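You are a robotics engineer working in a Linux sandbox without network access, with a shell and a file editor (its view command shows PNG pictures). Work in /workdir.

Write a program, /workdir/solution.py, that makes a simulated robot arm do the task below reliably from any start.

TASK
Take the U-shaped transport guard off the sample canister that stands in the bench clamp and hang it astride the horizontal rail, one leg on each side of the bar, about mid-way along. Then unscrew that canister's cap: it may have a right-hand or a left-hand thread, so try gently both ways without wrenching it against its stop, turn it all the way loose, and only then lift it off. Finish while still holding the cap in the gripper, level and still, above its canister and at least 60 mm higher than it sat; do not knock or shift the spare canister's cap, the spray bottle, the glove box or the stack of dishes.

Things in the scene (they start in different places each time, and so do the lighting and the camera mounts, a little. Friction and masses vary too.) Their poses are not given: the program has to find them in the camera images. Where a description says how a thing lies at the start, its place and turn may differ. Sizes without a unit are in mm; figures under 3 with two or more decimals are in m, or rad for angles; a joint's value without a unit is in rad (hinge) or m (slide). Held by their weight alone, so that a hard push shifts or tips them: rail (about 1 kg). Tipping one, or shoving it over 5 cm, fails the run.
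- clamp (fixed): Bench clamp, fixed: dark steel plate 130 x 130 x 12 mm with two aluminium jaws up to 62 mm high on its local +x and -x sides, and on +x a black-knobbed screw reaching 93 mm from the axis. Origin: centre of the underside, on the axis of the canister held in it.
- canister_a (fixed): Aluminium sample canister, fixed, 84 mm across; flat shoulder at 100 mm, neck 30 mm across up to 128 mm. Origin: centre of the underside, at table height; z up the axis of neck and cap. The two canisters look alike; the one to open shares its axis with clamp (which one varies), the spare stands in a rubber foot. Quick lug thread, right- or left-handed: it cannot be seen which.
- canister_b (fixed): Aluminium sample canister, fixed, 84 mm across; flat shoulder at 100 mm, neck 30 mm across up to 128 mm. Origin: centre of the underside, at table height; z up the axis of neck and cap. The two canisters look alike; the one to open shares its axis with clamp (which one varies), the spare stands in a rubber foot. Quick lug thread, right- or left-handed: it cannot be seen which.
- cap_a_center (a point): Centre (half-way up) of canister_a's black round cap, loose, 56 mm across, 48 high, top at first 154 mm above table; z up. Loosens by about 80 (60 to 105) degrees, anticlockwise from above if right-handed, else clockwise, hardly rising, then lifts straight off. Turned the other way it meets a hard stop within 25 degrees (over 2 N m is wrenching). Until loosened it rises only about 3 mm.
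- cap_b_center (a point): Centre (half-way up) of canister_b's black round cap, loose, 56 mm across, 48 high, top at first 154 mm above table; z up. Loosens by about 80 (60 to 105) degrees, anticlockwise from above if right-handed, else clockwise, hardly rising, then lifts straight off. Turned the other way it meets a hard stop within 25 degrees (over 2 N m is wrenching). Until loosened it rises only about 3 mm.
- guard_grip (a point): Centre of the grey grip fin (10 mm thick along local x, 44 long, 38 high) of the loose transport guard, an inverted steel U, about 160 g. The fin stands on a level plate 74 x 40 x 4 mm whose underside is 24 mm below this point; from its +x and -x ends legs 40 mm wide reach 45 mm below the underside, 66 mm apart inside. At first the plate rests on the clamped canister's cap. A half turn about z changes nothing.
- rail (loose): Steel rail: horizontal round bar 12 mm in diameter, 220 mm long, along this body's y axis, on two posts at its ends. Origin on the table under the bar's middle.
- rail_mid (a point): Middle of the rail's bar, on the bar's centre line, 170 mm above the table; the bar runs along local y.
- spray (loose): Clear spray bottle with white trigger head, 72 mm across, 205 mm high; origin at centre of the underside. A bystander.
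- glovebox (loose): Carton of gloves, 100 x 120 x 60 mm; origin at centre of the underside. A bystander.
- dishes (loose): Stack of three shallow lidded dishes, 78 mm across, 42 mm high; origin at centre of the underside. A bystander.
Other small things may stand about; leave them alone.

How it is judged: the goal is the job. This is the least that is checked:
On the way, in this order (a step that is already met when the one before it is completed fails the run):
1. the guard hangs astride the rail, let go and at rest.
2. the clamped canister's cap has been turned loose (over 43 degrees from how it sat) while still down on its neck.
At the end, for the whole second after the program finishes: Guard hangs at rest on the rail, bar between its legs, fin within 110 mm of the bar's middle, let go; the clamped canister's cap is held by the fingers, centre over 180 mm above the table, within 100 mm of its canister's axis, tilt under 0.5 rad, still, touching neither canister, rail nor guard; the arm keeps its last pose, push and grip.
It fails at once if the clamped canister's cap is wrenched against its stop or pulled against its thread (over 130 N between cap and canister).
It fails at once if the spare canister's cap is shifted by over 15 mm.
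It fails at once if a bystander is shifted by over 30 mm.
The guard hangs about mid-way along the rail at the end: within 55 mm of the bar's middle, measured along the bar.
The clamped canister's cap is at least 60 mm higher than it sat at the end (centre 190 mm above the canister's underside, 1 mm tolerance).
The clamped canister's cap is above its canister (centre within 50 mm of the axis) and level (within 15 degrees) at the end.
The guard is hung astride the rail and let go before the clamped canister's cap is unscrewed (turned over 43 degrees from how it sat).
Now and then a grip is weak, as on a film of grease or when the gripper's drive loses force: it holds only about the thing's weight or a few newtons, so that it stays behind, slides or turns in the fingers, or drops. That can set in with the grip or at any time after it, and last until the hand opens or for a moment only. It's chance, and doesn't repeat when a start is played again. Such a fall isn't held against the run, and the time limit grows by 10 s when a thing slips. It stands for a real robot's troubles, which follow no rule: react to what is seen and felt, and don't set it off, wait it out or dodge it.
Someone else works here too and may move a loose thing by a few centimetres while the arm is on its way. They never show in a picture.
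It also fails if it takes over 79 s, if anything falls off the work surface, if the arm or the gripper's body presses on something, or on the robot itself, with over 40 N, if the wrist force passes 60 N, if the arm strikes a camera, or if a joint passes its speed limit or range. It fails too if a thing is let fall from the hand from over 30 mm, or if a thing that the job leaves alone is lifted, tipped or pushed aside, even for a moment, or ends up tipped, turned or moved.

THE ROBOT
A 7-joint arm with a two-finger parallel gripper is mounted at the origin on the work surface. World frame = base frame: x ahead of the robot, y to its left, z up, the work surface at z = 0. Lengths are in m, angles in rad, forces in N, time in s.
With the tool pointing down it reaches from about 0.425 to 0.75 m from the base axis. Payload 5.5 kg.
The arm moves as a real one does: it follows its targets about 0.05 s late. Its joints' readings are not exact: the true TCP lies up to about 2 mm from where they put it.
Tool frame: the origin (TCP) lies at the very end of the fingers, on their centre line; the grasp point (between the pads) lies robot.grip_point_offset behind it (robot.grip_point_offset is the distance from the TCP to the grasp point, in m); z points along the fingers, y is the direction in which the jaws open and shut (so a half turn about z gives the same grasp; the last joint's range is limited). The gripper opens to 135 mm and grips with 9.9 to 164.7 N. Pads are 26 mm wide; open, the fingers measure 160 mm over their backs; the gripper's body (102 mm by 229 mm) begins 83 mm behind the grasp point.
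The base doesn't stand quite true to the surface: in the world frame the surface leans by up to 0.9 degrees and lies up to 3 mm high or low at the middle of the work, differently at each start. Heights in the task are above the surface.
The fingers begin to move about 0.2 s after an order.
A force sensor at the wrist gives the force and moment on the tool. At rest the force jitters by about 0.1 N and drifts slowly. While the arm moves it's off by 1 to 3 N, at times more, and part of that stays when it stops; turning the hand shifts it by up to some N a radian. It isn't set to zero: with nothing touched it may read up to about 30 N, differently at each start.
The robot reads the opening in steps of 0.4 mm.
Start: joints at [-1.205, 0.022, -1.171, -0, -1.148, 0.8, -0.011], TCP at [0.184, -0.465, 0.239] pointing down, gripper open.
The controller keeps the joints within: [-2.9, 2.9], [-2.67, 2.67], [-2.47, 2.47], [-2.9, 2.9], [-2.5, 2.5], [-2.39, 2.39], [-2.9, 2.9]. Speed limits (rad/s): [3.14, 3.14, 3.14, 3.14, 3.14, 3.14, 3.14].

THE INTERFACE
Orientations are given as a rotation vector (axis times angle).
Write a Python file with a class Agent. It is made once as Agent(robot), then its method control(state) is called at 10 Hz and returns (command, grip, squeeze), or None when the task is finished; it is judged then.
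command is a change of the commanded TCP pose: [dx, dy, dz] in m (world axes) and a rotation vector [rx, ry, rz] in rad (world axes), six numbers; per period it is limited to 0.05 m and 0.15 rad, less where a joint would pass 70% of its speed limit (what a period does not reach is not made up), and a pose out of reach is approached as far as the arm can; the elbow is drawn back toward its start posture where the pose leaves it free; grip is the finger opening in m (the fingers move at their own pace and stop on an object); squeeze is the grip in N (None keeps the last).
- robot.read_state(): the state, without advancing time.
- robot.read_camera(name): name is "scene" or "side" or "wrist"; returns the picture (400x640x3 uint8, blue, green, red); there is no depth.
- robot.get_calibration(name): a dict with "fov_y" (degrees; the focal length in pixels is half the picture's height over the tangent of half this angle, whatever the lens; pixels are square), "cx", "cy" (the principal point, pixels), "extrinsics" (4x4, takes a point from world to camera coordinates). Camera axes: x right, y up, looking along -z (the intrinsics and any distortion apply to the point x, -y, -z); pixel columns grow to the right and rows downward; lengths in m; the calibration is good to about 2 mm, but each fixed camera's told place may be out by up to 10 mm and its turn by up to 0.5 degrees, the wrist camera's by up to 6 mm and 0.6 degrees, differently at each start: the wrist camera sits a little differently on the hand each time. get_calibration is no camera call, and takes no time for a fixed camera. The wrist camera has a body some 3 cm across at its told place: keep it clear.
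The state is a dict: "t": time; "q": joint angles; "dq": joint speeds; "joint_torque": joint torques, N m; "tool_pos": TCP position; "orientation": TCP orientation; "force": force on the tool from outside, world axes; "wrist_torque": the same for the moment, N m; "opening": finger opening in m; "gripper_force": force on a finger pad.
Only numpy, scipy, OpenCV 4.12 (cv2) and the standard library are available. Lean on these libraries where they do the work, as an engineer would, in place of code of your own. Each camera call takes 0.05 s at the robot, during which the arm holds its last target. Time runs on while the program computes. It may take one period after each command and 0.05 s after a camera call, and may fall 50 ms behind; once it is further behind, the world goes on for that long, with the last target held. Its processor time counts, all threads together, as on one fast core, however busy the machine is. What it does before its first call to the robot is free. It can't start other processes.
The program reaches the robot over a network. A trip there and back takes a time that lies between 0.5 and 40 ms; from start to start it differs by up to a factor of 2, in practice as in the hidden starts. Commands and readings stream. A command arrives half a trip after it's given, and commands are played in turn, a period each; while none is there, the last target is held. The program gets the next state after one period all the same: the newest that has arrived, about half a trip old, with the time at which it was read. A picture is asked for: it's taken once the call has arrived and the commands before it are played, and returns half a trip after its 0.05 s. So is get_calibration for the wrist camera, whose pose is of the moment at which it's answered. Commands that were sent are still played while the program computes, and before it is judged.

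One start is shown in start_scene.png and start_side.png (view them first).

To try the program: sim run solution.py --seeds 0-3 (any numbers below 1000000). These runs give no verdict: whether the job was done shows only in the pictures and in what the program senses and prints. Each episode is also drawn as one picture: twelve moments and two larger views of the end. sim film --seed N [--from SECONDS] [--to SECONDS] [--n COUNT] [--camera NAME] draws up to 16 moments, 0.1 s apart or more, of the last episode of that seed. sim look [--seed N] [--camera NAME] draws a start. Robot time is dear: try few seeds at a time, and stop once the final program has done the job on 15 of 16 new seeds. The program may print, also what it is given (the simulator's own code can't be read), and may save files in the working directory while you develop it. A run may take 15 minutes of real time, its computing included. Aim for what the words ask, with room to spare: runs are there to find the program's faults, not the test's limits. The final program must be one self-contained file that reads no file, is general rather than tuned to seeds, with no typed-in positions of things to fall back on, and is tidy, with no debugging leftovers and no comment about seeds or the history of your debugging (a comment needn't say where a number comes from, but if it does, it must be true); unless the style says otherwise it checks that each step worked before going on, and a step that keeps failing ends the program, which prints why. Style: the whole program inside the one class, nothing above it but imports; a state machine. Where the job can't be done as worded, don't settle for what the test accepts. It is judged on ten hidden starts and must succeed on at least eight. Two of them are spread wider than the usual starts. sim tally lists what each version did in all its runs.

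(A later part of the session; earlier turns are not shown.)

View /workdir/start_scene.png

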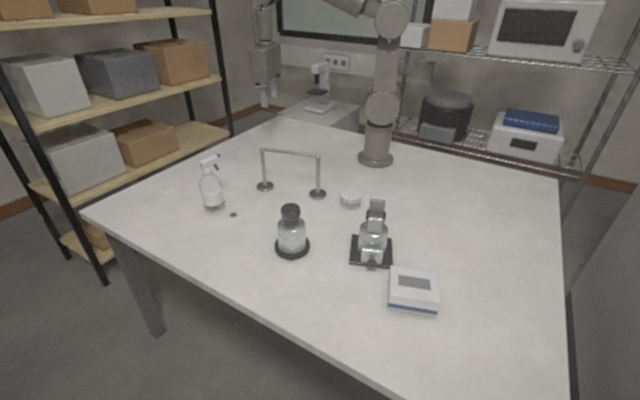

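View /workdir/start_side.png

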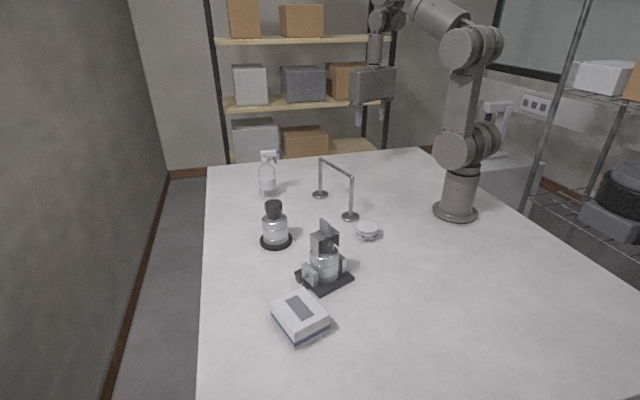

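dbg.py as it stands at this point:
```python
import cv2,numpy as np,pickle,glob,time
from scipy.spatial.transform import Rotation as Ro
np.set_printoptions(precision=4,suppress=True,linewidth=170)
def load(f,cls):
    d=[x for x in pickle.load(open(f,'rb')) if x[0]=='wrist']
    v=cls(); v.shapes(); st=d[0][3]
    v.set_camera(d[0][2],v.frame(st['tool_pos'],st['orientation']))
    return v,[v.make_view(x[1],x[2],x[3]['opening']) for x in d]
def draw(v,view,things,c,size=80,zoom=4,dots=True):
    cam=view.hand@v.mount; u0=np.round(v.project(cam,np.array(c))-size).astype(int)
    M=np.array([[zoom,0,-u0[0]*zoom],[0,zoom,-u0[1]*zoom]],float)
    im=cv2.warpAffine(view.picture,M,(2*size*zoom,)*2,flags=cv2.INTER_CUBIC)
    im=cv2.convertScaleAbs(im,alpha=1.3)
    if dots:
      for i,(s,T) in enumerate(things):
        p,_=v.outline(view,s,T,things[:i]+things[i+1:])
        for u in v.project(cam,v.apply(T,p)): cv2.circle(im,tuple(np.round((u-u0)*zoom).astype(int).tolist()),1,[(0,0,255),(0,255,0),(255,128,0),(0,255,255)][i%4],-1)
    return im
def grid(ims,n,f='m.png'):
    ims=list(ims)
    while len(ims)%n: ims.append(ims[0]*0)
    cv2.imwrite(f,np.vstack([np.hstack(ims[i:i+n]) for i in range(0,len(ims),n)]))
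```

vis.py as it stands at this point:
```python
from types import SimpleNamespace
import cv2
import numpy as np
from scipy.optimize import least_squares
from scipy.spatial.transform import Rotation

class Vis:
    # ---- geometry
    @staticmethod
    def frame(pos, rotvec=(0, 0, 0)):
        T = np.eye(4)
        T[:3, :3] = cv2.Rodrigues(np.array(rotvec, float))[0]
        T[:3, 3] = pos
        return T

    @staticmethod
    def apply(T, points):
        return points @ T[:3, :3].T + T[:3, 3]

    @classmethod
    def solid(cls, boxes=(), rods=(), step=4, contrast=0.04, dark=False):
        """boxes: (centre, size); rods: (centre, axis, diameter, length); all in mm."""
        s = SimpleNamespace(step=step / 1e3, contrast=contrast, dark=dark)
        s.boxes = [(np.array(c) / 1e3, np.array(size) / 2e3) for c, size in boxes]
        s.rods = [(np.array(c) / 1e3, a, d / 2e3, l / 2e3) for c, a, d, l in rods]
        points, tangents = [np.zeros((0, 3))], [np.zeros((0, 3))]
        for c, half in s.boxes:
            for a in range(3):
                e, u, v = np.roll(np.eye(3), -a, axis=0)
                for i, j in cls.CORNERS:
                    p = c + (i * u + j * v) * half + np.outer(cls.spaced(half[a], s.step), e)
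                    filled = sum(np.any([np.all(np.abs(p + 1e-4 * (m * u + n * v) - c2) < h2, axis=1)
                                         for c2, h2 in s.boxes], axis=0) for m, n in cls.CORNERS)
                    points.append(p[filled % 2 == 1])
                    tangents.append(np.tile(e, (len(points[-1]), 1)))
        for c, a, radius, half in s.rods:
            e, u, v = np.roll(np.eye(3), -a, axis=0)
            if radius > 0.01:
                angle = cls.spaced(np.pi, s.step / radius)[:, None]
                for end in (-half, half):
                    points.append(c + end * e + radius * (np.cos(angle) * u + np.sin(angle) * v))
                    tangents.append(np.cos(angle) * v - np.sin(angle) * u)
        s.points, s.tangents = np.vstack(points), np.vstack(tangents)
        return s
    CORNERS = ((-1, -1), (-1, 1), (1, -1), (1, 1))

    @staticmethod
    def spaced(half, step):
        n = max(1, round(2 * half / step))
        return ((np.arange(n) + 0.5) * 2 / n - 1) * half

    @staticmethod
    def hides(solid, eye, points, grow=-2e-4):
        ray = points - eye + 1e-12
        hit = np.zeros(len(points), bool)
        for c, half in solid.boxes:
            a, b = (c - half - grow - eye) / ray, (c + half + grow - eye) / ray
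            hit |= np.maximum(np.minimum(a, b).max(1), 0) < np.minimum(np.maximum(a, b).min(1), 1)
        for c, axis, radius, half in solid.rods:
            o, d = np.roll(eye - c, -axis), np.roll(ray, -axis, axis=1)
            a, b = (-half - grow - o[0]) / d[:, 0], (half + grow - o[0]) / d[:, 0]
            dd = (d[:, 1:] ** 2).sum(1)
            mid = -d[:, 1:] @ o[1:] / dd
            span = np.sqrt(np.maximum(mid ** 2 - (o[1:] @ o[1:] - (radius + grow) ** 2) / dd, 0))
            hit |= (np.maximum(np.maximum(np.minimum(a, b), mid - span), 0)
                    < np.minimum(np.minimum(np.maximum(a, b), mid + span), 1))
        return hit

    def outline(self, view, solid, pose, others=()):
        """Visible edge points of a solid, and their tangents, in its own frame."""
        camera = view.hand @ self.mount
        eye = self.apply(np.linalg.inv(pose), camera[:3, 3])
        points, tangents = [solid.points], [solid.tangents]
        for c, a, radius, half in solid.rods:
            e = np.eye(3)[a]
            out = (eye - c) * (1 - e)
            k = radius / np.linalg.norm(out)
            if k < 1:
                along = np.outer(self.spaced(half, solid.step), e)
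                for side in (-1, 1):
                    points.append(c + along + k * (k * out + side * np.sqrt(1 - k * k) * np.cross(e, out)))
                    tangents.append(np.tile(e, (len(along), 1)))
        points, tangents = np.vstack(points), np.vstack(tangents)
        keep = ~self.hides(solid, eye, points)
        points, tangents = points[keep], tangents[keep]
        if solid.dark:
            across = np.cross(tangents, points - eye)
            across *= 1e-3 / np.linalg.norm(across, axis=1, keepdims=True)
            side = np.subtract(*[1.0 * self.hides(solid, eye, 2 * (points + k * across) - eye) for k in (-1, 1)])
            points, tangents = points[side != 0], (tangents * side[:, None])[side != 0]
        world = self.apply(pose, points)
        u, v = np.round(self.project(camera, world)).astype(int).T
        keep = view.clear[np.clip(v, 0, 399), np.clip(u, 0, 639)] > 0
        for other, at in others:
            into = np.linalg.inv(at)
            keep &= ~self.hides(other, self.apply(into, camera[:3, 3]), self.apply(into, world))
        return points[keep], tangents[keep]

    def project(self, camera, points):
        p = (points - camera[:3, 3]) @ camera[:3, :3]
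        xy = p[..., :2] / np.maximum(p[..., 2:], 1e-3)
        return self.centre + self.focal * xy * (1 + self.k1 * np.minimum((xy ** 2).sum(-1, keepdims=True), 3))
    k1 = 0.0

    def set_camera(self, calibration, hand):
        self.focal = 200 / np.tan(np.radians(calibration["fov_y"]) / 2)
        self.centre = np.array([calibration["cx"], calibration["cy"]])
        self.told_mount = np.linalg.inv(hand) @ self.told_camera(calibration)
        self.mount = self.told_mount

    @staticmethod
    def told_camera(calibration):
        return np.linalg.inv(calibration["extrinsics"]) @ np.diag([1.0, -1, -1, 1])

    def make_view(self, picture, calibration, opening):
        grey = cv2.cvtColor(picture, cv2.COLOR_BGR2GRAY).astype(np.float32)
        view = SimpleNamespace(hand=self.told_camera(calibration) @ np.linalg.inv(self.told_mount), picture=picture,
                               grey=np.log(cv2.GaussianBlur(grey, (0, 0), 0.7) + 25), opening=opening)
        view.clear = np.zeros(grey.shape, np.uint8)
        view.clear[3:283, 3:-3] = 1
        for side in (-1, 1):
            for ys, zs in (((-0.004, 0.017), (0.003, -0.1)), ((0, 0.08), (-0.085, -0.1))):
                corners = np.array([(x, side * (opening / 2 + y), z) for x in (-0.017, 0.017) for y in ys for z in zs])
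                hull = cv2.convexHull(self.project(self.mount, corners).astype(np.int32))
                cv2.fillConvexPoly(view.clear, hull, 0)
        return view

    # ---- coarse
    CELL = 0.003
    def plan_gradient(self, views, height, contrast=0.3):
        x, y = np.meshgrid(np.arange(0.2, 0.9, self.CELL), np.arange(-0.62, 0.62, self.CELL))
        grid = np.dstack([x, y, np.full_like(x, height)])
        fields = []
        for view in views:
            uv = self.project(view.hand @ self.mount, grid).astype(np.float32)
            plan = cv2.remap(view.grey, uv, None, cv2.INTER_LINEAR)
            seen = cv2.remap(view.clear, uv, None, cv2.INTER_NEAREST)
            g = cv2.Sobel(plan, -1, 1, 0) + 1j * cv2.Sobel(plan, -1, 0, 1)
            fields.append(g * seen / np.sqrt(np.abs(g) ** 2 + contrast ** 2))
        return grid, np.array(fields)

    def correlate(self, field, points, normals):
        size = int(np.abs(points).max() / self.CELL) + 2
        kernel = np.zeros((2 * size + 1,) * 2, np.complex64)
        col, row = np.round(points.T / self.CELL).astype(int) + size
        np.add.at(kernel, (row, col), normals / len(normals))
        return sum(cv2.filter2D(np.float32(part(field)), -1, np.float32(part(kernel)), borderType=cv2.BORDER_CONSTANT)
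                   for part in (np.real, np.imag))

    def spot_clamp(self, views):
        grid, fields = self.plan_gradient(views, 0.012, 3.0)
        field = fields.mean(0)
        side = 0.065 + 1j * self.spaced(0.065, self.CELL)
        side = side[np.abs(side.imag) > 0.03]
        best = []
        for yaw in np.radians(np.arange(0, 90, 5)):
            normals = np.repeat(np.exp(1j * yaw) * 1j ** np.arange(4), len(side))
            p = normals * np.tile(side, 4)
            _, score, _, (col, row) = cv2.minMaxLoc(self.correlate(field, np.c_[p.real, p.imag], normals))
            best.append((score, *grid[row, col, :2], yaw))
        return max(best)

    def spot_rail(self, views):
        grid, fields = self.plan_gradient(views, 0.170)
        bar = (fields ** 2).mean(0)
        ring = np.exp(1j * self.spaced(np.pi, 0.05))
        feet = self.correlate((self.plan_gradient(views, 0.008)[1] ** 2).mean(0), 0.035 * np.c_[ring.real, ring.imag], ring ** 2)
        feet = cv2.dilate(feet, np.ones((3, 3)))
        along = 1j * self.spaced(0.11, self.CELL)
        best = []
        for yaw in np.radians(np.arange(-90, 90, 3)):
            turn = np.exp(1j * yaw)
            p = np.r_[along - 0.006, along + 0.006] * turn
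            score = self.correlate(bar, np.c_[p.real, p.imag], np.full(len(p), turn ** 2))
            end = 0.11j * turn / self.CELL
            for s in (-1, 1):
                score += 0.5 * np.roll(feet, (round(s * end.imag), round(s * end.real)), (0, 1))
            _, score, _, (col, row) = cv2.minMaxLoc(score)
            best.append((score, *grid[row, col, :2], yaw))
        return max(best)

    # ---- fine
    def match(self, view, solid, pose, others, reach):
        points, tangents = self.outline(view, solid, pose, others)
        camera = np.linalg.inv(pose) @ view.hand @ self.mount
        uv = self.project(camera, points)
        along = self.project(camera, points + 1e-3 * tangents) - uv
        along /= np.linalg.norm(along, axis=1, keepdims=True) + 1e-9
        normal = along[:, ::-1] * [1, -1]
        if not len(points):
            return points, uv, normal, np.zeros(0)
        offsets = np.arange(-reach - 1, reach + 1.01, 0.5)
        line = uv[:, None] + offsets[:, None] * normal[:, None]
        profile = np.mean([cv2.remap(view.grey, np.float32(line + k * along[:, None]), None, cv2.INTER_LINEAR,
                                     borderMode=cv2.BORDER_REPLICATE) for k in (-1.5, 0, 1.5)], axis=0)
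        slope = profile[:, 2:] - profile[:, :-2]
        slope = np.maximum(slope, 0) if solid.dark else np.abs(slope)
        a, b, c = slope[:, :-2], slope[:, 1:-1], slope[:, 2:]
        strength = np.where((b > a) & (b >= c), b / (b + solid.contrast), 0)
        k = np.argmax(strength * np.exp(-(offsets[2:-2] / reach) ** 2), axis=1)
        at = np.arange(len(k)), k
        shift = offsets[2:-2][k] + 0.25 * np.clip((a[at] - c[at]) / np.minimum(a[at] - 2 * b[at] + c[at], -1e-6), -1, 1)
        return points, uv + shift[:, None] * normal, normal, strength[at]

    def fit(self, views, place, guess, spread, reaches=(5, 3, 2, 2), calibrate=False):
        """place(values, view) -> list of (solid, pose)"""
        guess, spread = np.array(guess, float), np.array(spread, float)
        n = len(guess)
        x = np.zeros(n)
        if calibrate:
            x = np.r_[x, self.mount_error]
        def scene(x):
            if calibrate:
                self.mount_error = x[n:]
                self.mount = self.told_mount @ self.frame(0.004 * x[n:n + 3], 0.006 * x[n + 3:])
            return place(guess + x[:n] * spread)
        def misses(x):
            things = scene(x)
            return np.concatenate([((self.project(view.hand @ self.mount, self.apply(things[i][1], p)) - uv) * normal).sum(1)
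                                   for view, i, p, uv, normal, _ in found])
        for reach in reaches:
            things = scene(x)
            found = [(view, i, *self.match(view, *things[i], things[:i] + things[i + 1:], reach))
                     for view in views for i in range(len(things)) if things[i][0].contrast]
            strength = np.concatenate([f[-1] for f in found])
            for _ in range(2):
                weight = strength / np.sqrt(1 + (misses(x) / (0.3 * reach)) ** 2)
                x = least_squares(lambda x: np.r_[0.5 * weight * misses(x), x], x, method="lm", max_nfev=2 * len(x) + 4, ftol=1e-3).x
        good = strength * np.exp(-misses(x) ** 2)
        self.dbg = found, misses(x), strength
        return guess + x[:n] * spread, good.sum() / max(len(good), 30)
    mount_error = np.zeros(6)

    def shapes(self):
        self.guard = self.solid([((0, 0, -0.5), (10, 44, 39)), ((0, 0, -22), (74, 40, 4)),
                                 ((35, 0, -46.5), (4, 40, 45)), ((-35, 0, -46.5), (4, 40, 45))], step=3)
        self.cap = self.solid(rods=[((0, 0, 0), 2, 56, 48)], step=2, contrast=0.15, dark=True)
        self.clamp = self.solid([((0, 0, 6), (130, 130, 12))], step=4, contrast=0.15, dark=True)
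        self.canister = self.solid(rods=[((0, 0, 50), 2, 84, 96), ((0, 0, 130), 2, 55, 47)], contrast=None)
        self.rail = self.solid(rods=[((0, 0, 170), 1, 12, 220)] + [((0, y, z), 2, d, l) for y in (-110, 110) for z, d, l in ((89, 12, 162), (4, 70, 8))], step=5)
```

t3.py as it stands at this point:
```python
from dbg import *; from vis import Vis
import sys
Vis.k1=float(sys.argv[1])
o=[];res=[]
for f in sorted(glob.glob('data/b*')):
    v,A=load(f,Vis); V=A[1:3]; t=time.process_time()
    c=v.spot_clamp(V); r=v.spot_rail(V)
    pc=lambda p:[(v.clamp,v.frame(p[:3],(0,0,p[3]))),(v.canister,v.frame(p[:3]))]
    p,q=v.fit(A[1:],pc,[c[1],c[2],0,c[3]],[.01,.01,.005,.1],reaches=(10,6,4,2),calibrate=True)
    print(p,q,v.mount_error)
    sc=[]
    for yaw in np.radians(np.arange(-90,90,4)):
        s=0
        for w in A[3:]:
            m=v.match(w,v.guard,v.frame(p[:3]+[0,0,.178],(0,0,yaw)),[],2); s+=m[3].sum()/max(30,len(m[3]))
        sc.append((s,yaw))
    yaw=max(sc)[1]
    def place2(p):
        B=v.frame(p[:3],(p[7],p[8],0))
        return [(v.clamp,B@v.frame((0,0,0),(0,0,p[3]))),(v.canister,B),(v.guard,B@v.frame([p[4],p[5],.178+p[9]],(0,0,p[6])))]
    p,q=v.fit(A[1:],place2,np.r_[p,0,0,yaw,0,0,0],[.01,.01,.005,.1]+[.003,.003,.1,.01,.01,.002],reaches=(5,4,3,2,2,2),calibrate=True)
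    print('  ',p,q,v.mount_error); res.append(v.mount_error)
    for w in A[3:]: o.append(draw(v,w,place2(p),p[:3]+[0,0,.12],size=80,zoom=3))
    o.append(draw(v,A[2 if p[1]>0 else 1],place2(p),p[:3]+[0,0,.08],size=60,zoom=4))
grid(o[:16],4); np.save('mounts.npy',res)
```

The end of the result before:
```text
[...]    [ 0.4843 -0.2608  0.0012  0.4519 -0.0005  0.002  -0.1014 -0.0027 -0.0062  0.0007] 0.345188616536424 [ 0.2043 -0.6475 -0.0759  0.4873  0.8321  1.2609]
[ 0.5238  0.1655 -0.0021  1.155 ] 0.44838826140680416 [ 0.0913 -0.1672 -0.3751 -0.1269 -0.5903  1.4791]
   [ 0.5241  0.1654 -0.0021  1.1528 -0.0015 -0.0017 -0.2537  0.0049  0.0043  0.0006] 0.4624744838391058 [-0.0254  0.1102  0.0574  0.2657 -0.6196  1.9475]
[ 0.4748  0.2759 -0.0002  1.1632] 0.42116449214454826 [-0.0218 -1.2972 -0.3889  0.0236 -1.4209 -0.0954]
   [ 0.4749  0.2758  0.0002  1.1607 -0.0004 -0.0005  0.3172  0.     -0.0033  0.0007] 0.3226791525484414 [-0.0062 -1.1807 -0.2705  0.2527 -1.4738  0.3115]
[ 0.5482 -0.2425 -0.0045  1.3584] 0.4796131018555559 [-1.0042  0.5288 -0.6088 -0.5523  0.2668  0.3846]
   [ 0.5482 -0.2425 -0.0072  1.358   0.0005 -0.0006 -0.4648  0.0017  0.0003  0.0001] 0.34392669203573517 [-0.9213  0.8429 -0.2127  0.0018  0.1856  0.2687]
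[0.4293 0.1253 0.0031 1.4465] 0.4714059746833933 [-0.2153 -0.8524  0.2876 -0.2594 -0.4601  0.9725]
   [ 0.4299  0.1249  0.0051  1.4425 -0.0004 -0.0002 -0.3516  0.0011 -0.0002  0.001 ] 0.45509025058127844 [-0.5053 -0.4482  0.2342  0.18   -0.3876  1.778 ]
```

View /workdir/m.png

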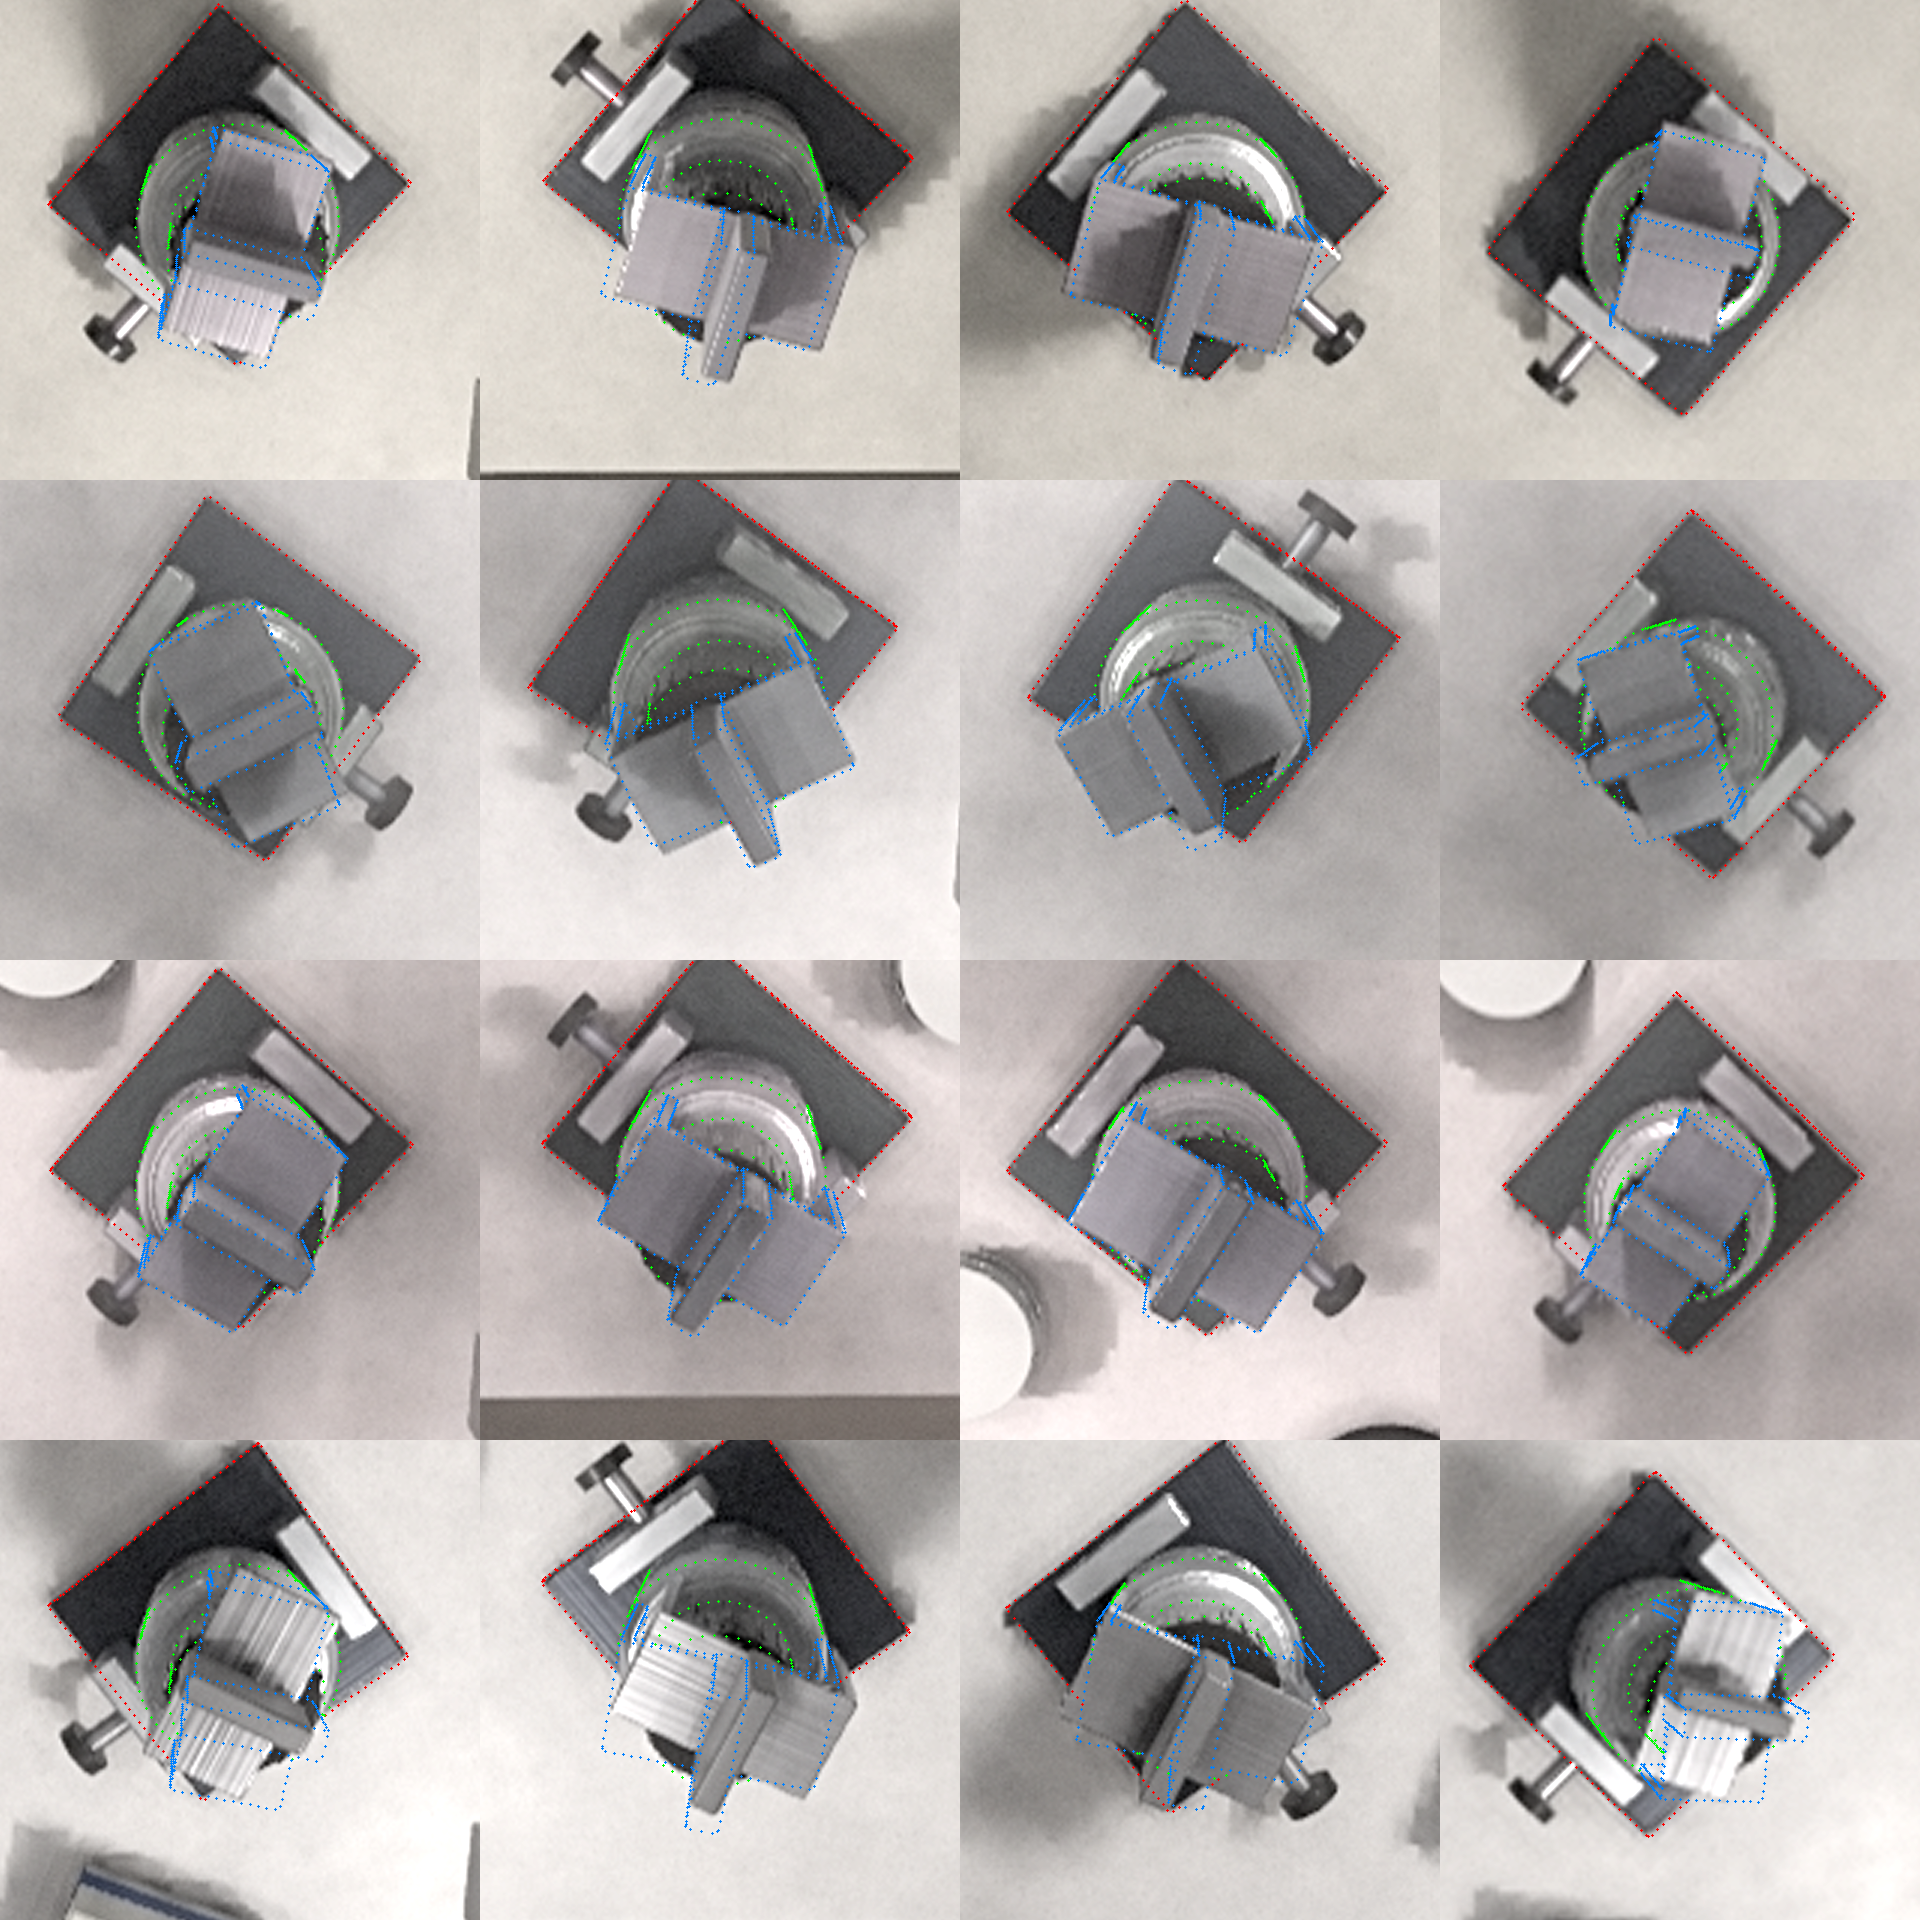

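```bash
cd /workdir; python3 - <<'E'
s=open('vis.py').read()
s=s.replace("""        view.clear = np.zeros(grey""","""        view.grey = cv2.GaussianBlur(grey, (0, 0), 0.7) + 25
        soft = np.log(cv2.GaussianBlur(view.grey, (0, 0), 0.7))
        g = cv2.Sobel(soft, -1, 1, 0) + 1j * cv2.Sobel(soft, -1, 0, 1)
        view.grain = g ** 2 / (np.abs(g) ** 2 + 0.2 ** 2)
        view.clear = np.zeros(grey""")
s=s.replace("plan = cv2.remap(view.grey,","plan = cv2.remap(np.log(view.grey),")
s=s.replace("slope = profile[:, 2:] - profile[:, :-2]","slope = (profile[:, 2:] - profile[:, :-2]) / profile.mean(1, keepdims=True)")
s=s.replace("""    def match(self, view, solid, pose, others, reach):
        points, tangents = self.outline(view, solid, pose, others)
        camera = np.linalg.inv(pose) @ view.hand @ self.mount
        uv = self.project(camera, points)
        along = self.project(camera, points + 1e-3 * tangents) - uv
        along /= np.linalg.norm(along, axis=1, keepdims=True) + 1e-9
""","""    def trace(self, view, solid, pose, others=()):
        points, tangents = self.outline(view, solid, pose, others)
        camera = np.linalg.inv(pose) @ view.hand @ self.mount
        uv = self.project(camera, points)
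        along = self.project(camera, points + 1e-3 * tangents) - uv
        length = np.linalg.norm(along, axis=1)
        keep = length > 0.3 * length.max(initial=0)
        return points[keep], uv[keep], along[keep] / length[keep, None]

    def search(self, views, solid, poses, shifts, others=()):
        ranked = []
        for pose in poses:
            score, count = np.zeros(len(shifts)), 0
            for view in views:
                points, uv, along = self.trace(view, solid, pose, others)
                camera, world = view.hand @ self.mount, self.apply(pose, points)
                rate = np.array([self.project(camera, world + 1e-3 * e) - uv for e in np.eye(3)]) * 1e3
                u, v = np.rint(uv + np.tensordot(shifts, rate, 1)).astype(int).transpose(2, 0, 1)
                score -= (view.grain[np.clip(v, 0, 399), np.clip(u, 0, 639)] @ (along @ [1, -1j]) ** 2).real
                count += len(points)
            ranked.append((score.max() / max(count, 60), self.frame(shifts[score.argmax()]) @ pose))
        return sorted(ranked, key=lambda item: -item[0])

    @staticmethod
    def lattice(reach, step, heights=(0,)):
        line = np.arange(-reach, reach + step / 2, step)
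        return np.stack(np.meshgrid(line, line, heights), -1).reshape(-1, 3)

    def match(self, view, solid, pose, others, reach):
        points, uv, along = self.trace(view, solid, pose, others)
""")
open('vis.py','w').write(s)
s=open('t3.py').read()
a=s.index("    sc=[]");b=s.index("    for w in A[3:]: o.")
s=s[:a]+"""    t=time.process_time()
    rk=v.search(A[3:],v.guard,[v.frame(p[:3]+[0,0,.178],(0,0,y)) for y in np.radians(np.arange(-90,90,3))],v.lattice(.009,.0015,(-.004,0,.004)))
    print('  ',[(round(a,2),round(np.degrees(np.arctan2(T[1,0],T[0,0])))) for a,T in rk[:8]],rk[0][1][:3,3]-p[:3],time.process_time()-t)
    T=rk[0][1]
    def place2(p):
        return pc(p)+[(v.guard,v.frame(p[4:7],(0,0,p[7])))]
    p,q=v.fit(A[1:],place2,np.r_[p,T[:3,3],np.arctan2(T[1,0],T[0,0])],[.01,.01,.005,.1]*2,reaches=(3,2,2,2),calibrate=True)
    print('  ',p[:4],p[4:7]-p[:3],p[7],q,v.mount_error); res.append(v.mount_error)
"""+s[b:]
open('t3.py','w').write(s)
E
OMP_NUM_THREADS=1 python3 t3.py 0
```

View /workdir/m.png

```text
[ 0.454   0.1851 -0.0014  1.2215] 0.45271968883219826 [-0.117  -0.18   -0.282   0.1556  0.1012  0.526 ]
   [(np.float64(0.46), 6), (np.float64(0.44), 3), (np.float64(0.4), 9), (np.float64(0.32), 12), (np.float64(0.31), 0), (np.float64(0.28), 15), (np.float64(0.26), -3), (np.float64(0.25), 18)] [-0.0045 -0.003   0.178 ] 0.21603233300000002
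   [ 0.4542  0.185  -0.0018  1.2196] [-0.0049 -0.0031  0.178 ] 0.08587931030777401 0.4936740308922485 [-0.3567 -0.2425 -0.1718  0.1371  0.2391  1.0441]
[ 0.4844 -0.2609  0.0003  0.4504] 0.4171064696648651 [ 0.4659 -0.6611 -0.1271  0.4431  0.4304  1.3378]
   [(np.float64(0.45), 0), (np.float64(0.43), -3), (np.float64(0.35), -6), (np.float64(0.34), 3), (np.float64(0.26), -9), (np.float64(0.26), 6), (np.float64(0.22), -12), (np.float64(0.21), 9)] [-0.0015  0.0045  0.178 ] 0.21074457099999977
   [ 0.4844 -0.2608  0.0004  0.4485] [-0.0019  0.0048  0.1787] -0.012969293280799672 0.4578031445126608 [ 0.6064 -0.8311 -0.0864  0.1699  0.3013  1.5944]
[ 0.5238  0.1653 -0.002   1.1557] 0.46370514514620353 [-0.0516 -0.0066 -0.3078  0.1087 -0.3643  1.3016]
   [(np.float64(0.39), -15), (np.float64(0.36), -12), (np.float64(0.32), -18), (np.float64(0.3), -9), (np.float64(0.26), -6), (np.float64(0.25), -21), (np.float64(0.23), -24), (np.float64(0.23), -3)] [ 0.    -0.003  0.178] 0.20358653800000015
   [ 0.5239  0.1653 -0.0027  1.1532] [-0.0006 -0.0025  0.1785] -0.25142776334387695 0.4798092311136422 [-0.1464  0.0415 -0.1303  0.2401 -0.326   1.8028]
[ 0.4747  0.2757 -0.0002  1.1644] 0.4734109968028485 [-0.2058 -1.1039 -0.3451  0.2553 -1.0971 -0.2233]
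   [(np.float64(0.47), 3), (np.float64(0.45), 6), (np.float64(0.42), 0), (np.float64(0.35), 9), (np.float64(0.29), -3), (np.float64(0.27), 12), (np.float64(0.25), -6), (np.float64(0.23), -9)] [-0.003  -0.0045  0.178 ] 0.22579746699999959
   [ 0.4749  0.2757 -0.0005  1.1636] [-0.0036 -0.0048  0.1786] 0.052882671382598945 0.5232801551473554 [-0.2752 -1.3422 -0.3547 -0.0456 -1.0876  0.1283]
[ 0.5481 -0.2425 -0.0048  1.3568] 0.5034075690803288 [-0.7819  0.6327 -0.6099 -0.4908 -0.0495  0.3893]
   [(np.float64(0.51), -48), (np.float64(0.47), -45), (np.float64(0.4), -51), (np.float64(0.34), -42), (np.float64(0.29), -54), (np.float64(0.27), -39), (np.float64(0.24), -36), (np.float64(0.23), -57)] [ 0.     -0.0075  0.174 ] 0.210960021
   [ 0.5483 -0.2424 -0.0076  1.357 ] [ 0.0001 -0.0079  0.1782] -0.8155400405163002 0.49654607993581773 [-0.8497  0.6647 -0.071  -0.2864  0.1115  0.2551]
[0.4293 0.1252 0.0036 1.4484] 0.4805995829844251 [-0.3568 -0.6155  0.4329  0.0686 -0.2672  0.746 ]
   [(np.float64(0.43), -21), (np.float64(0.4), -18), (np.float64(0.34), -24), (np.float64(0.31), -15), (np.float64(0.29), -27), (np.float64(0.27), -12), (np.float64(0.24), -30), (np.float64(0.23), -9)] [0.    0.    0.178] 0.2255043369999994
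   [0.4295 0.1251 0.0044 1.4458] [-0.0004 -0.0005  0.1786] -0.3453835420644983 0.4757286900390215 [-0.5807 -0.498   0.2494  0.1895 -0.1329  1.3959]
```

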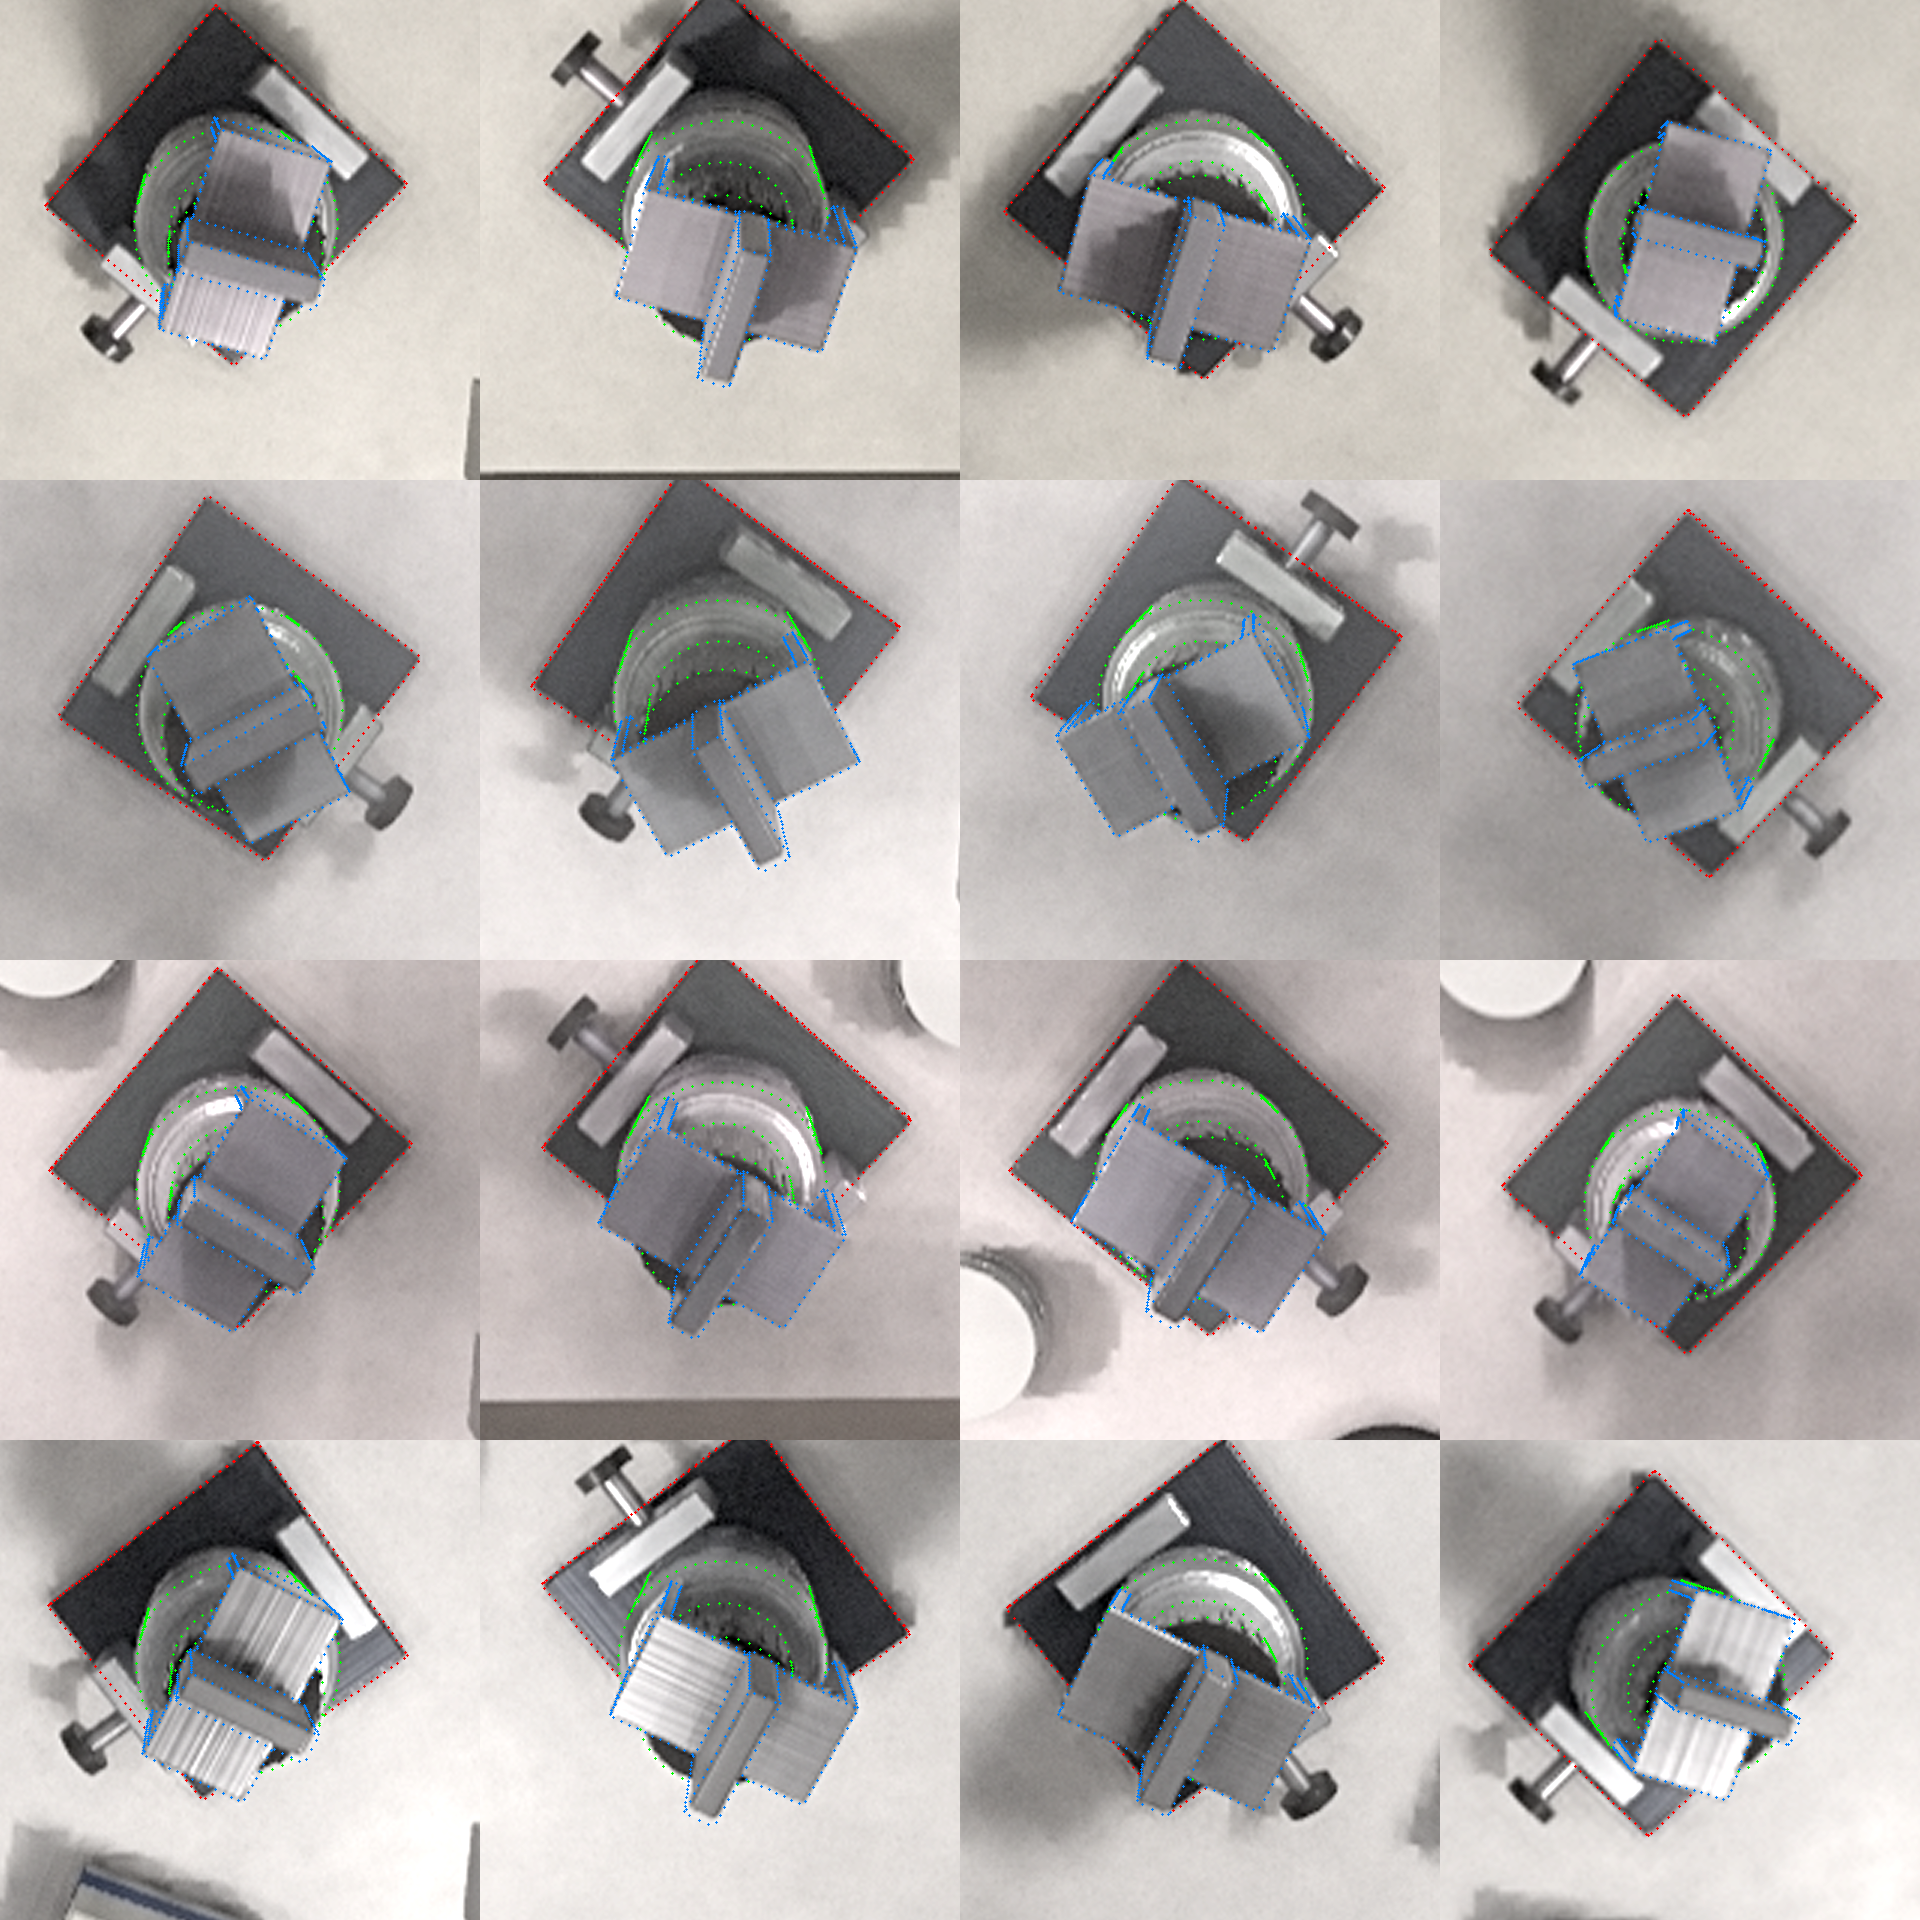

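```bash
cd /workdir; cat > t4.py <<'E'
from dbg import *; from vis import Vis
M=np.load('mounts.npy'); o=[]
for f,m in zip(sorted(glob.glob('data/b*')),M):
    v,A=load(f,Vis)
    v.mount=v.told_mount@v.frame(.004*m[:3],.006*m[3:])
    g=np.median([cv2.cvtColor(w.picture,6) for w in A],0).astype(np.uint8)
    row=[]
    for s in (-1,1):
        # rectify onto plane x=+12mm (near face) and plane y=pad face
        y,z=np.meshgrid(np.arange(.060,.090,.0001),np.arange(.008,-.022,-.0001))
        uv=v.project(v.mount,np.dstack([0*y+.012,s*y,z])).astype(np.float32)
        a=cv2.remap(g,uv,None,cv2.INTER_CUBIC)
        x,z=np.meshgrid(np.arange(-.02,.02,.0001),np.arange(.008,-.022,-.0001))
        uv=v.project(v.mount,np.dstack([x,0*x+s*.0675,z])).astype(np.float32)
        b=cv2.remap(g,uv,None,cv2.INTER_CUBIC)
        a,b=[cv2.cvtColor(cv2.normalize(k,None,0,255,cv2.NORM_MINMAX),8) for k in (a,b)]
        a[80]=b[80]=a[:,75]=a[:,200]=b[:,70]=b[:,330]=(0,0,255)
        row+=[a,b]
    o.append(np.hstack(row))
grid(o,1)
E
python3 t4.py
```

View /workdir/m.png

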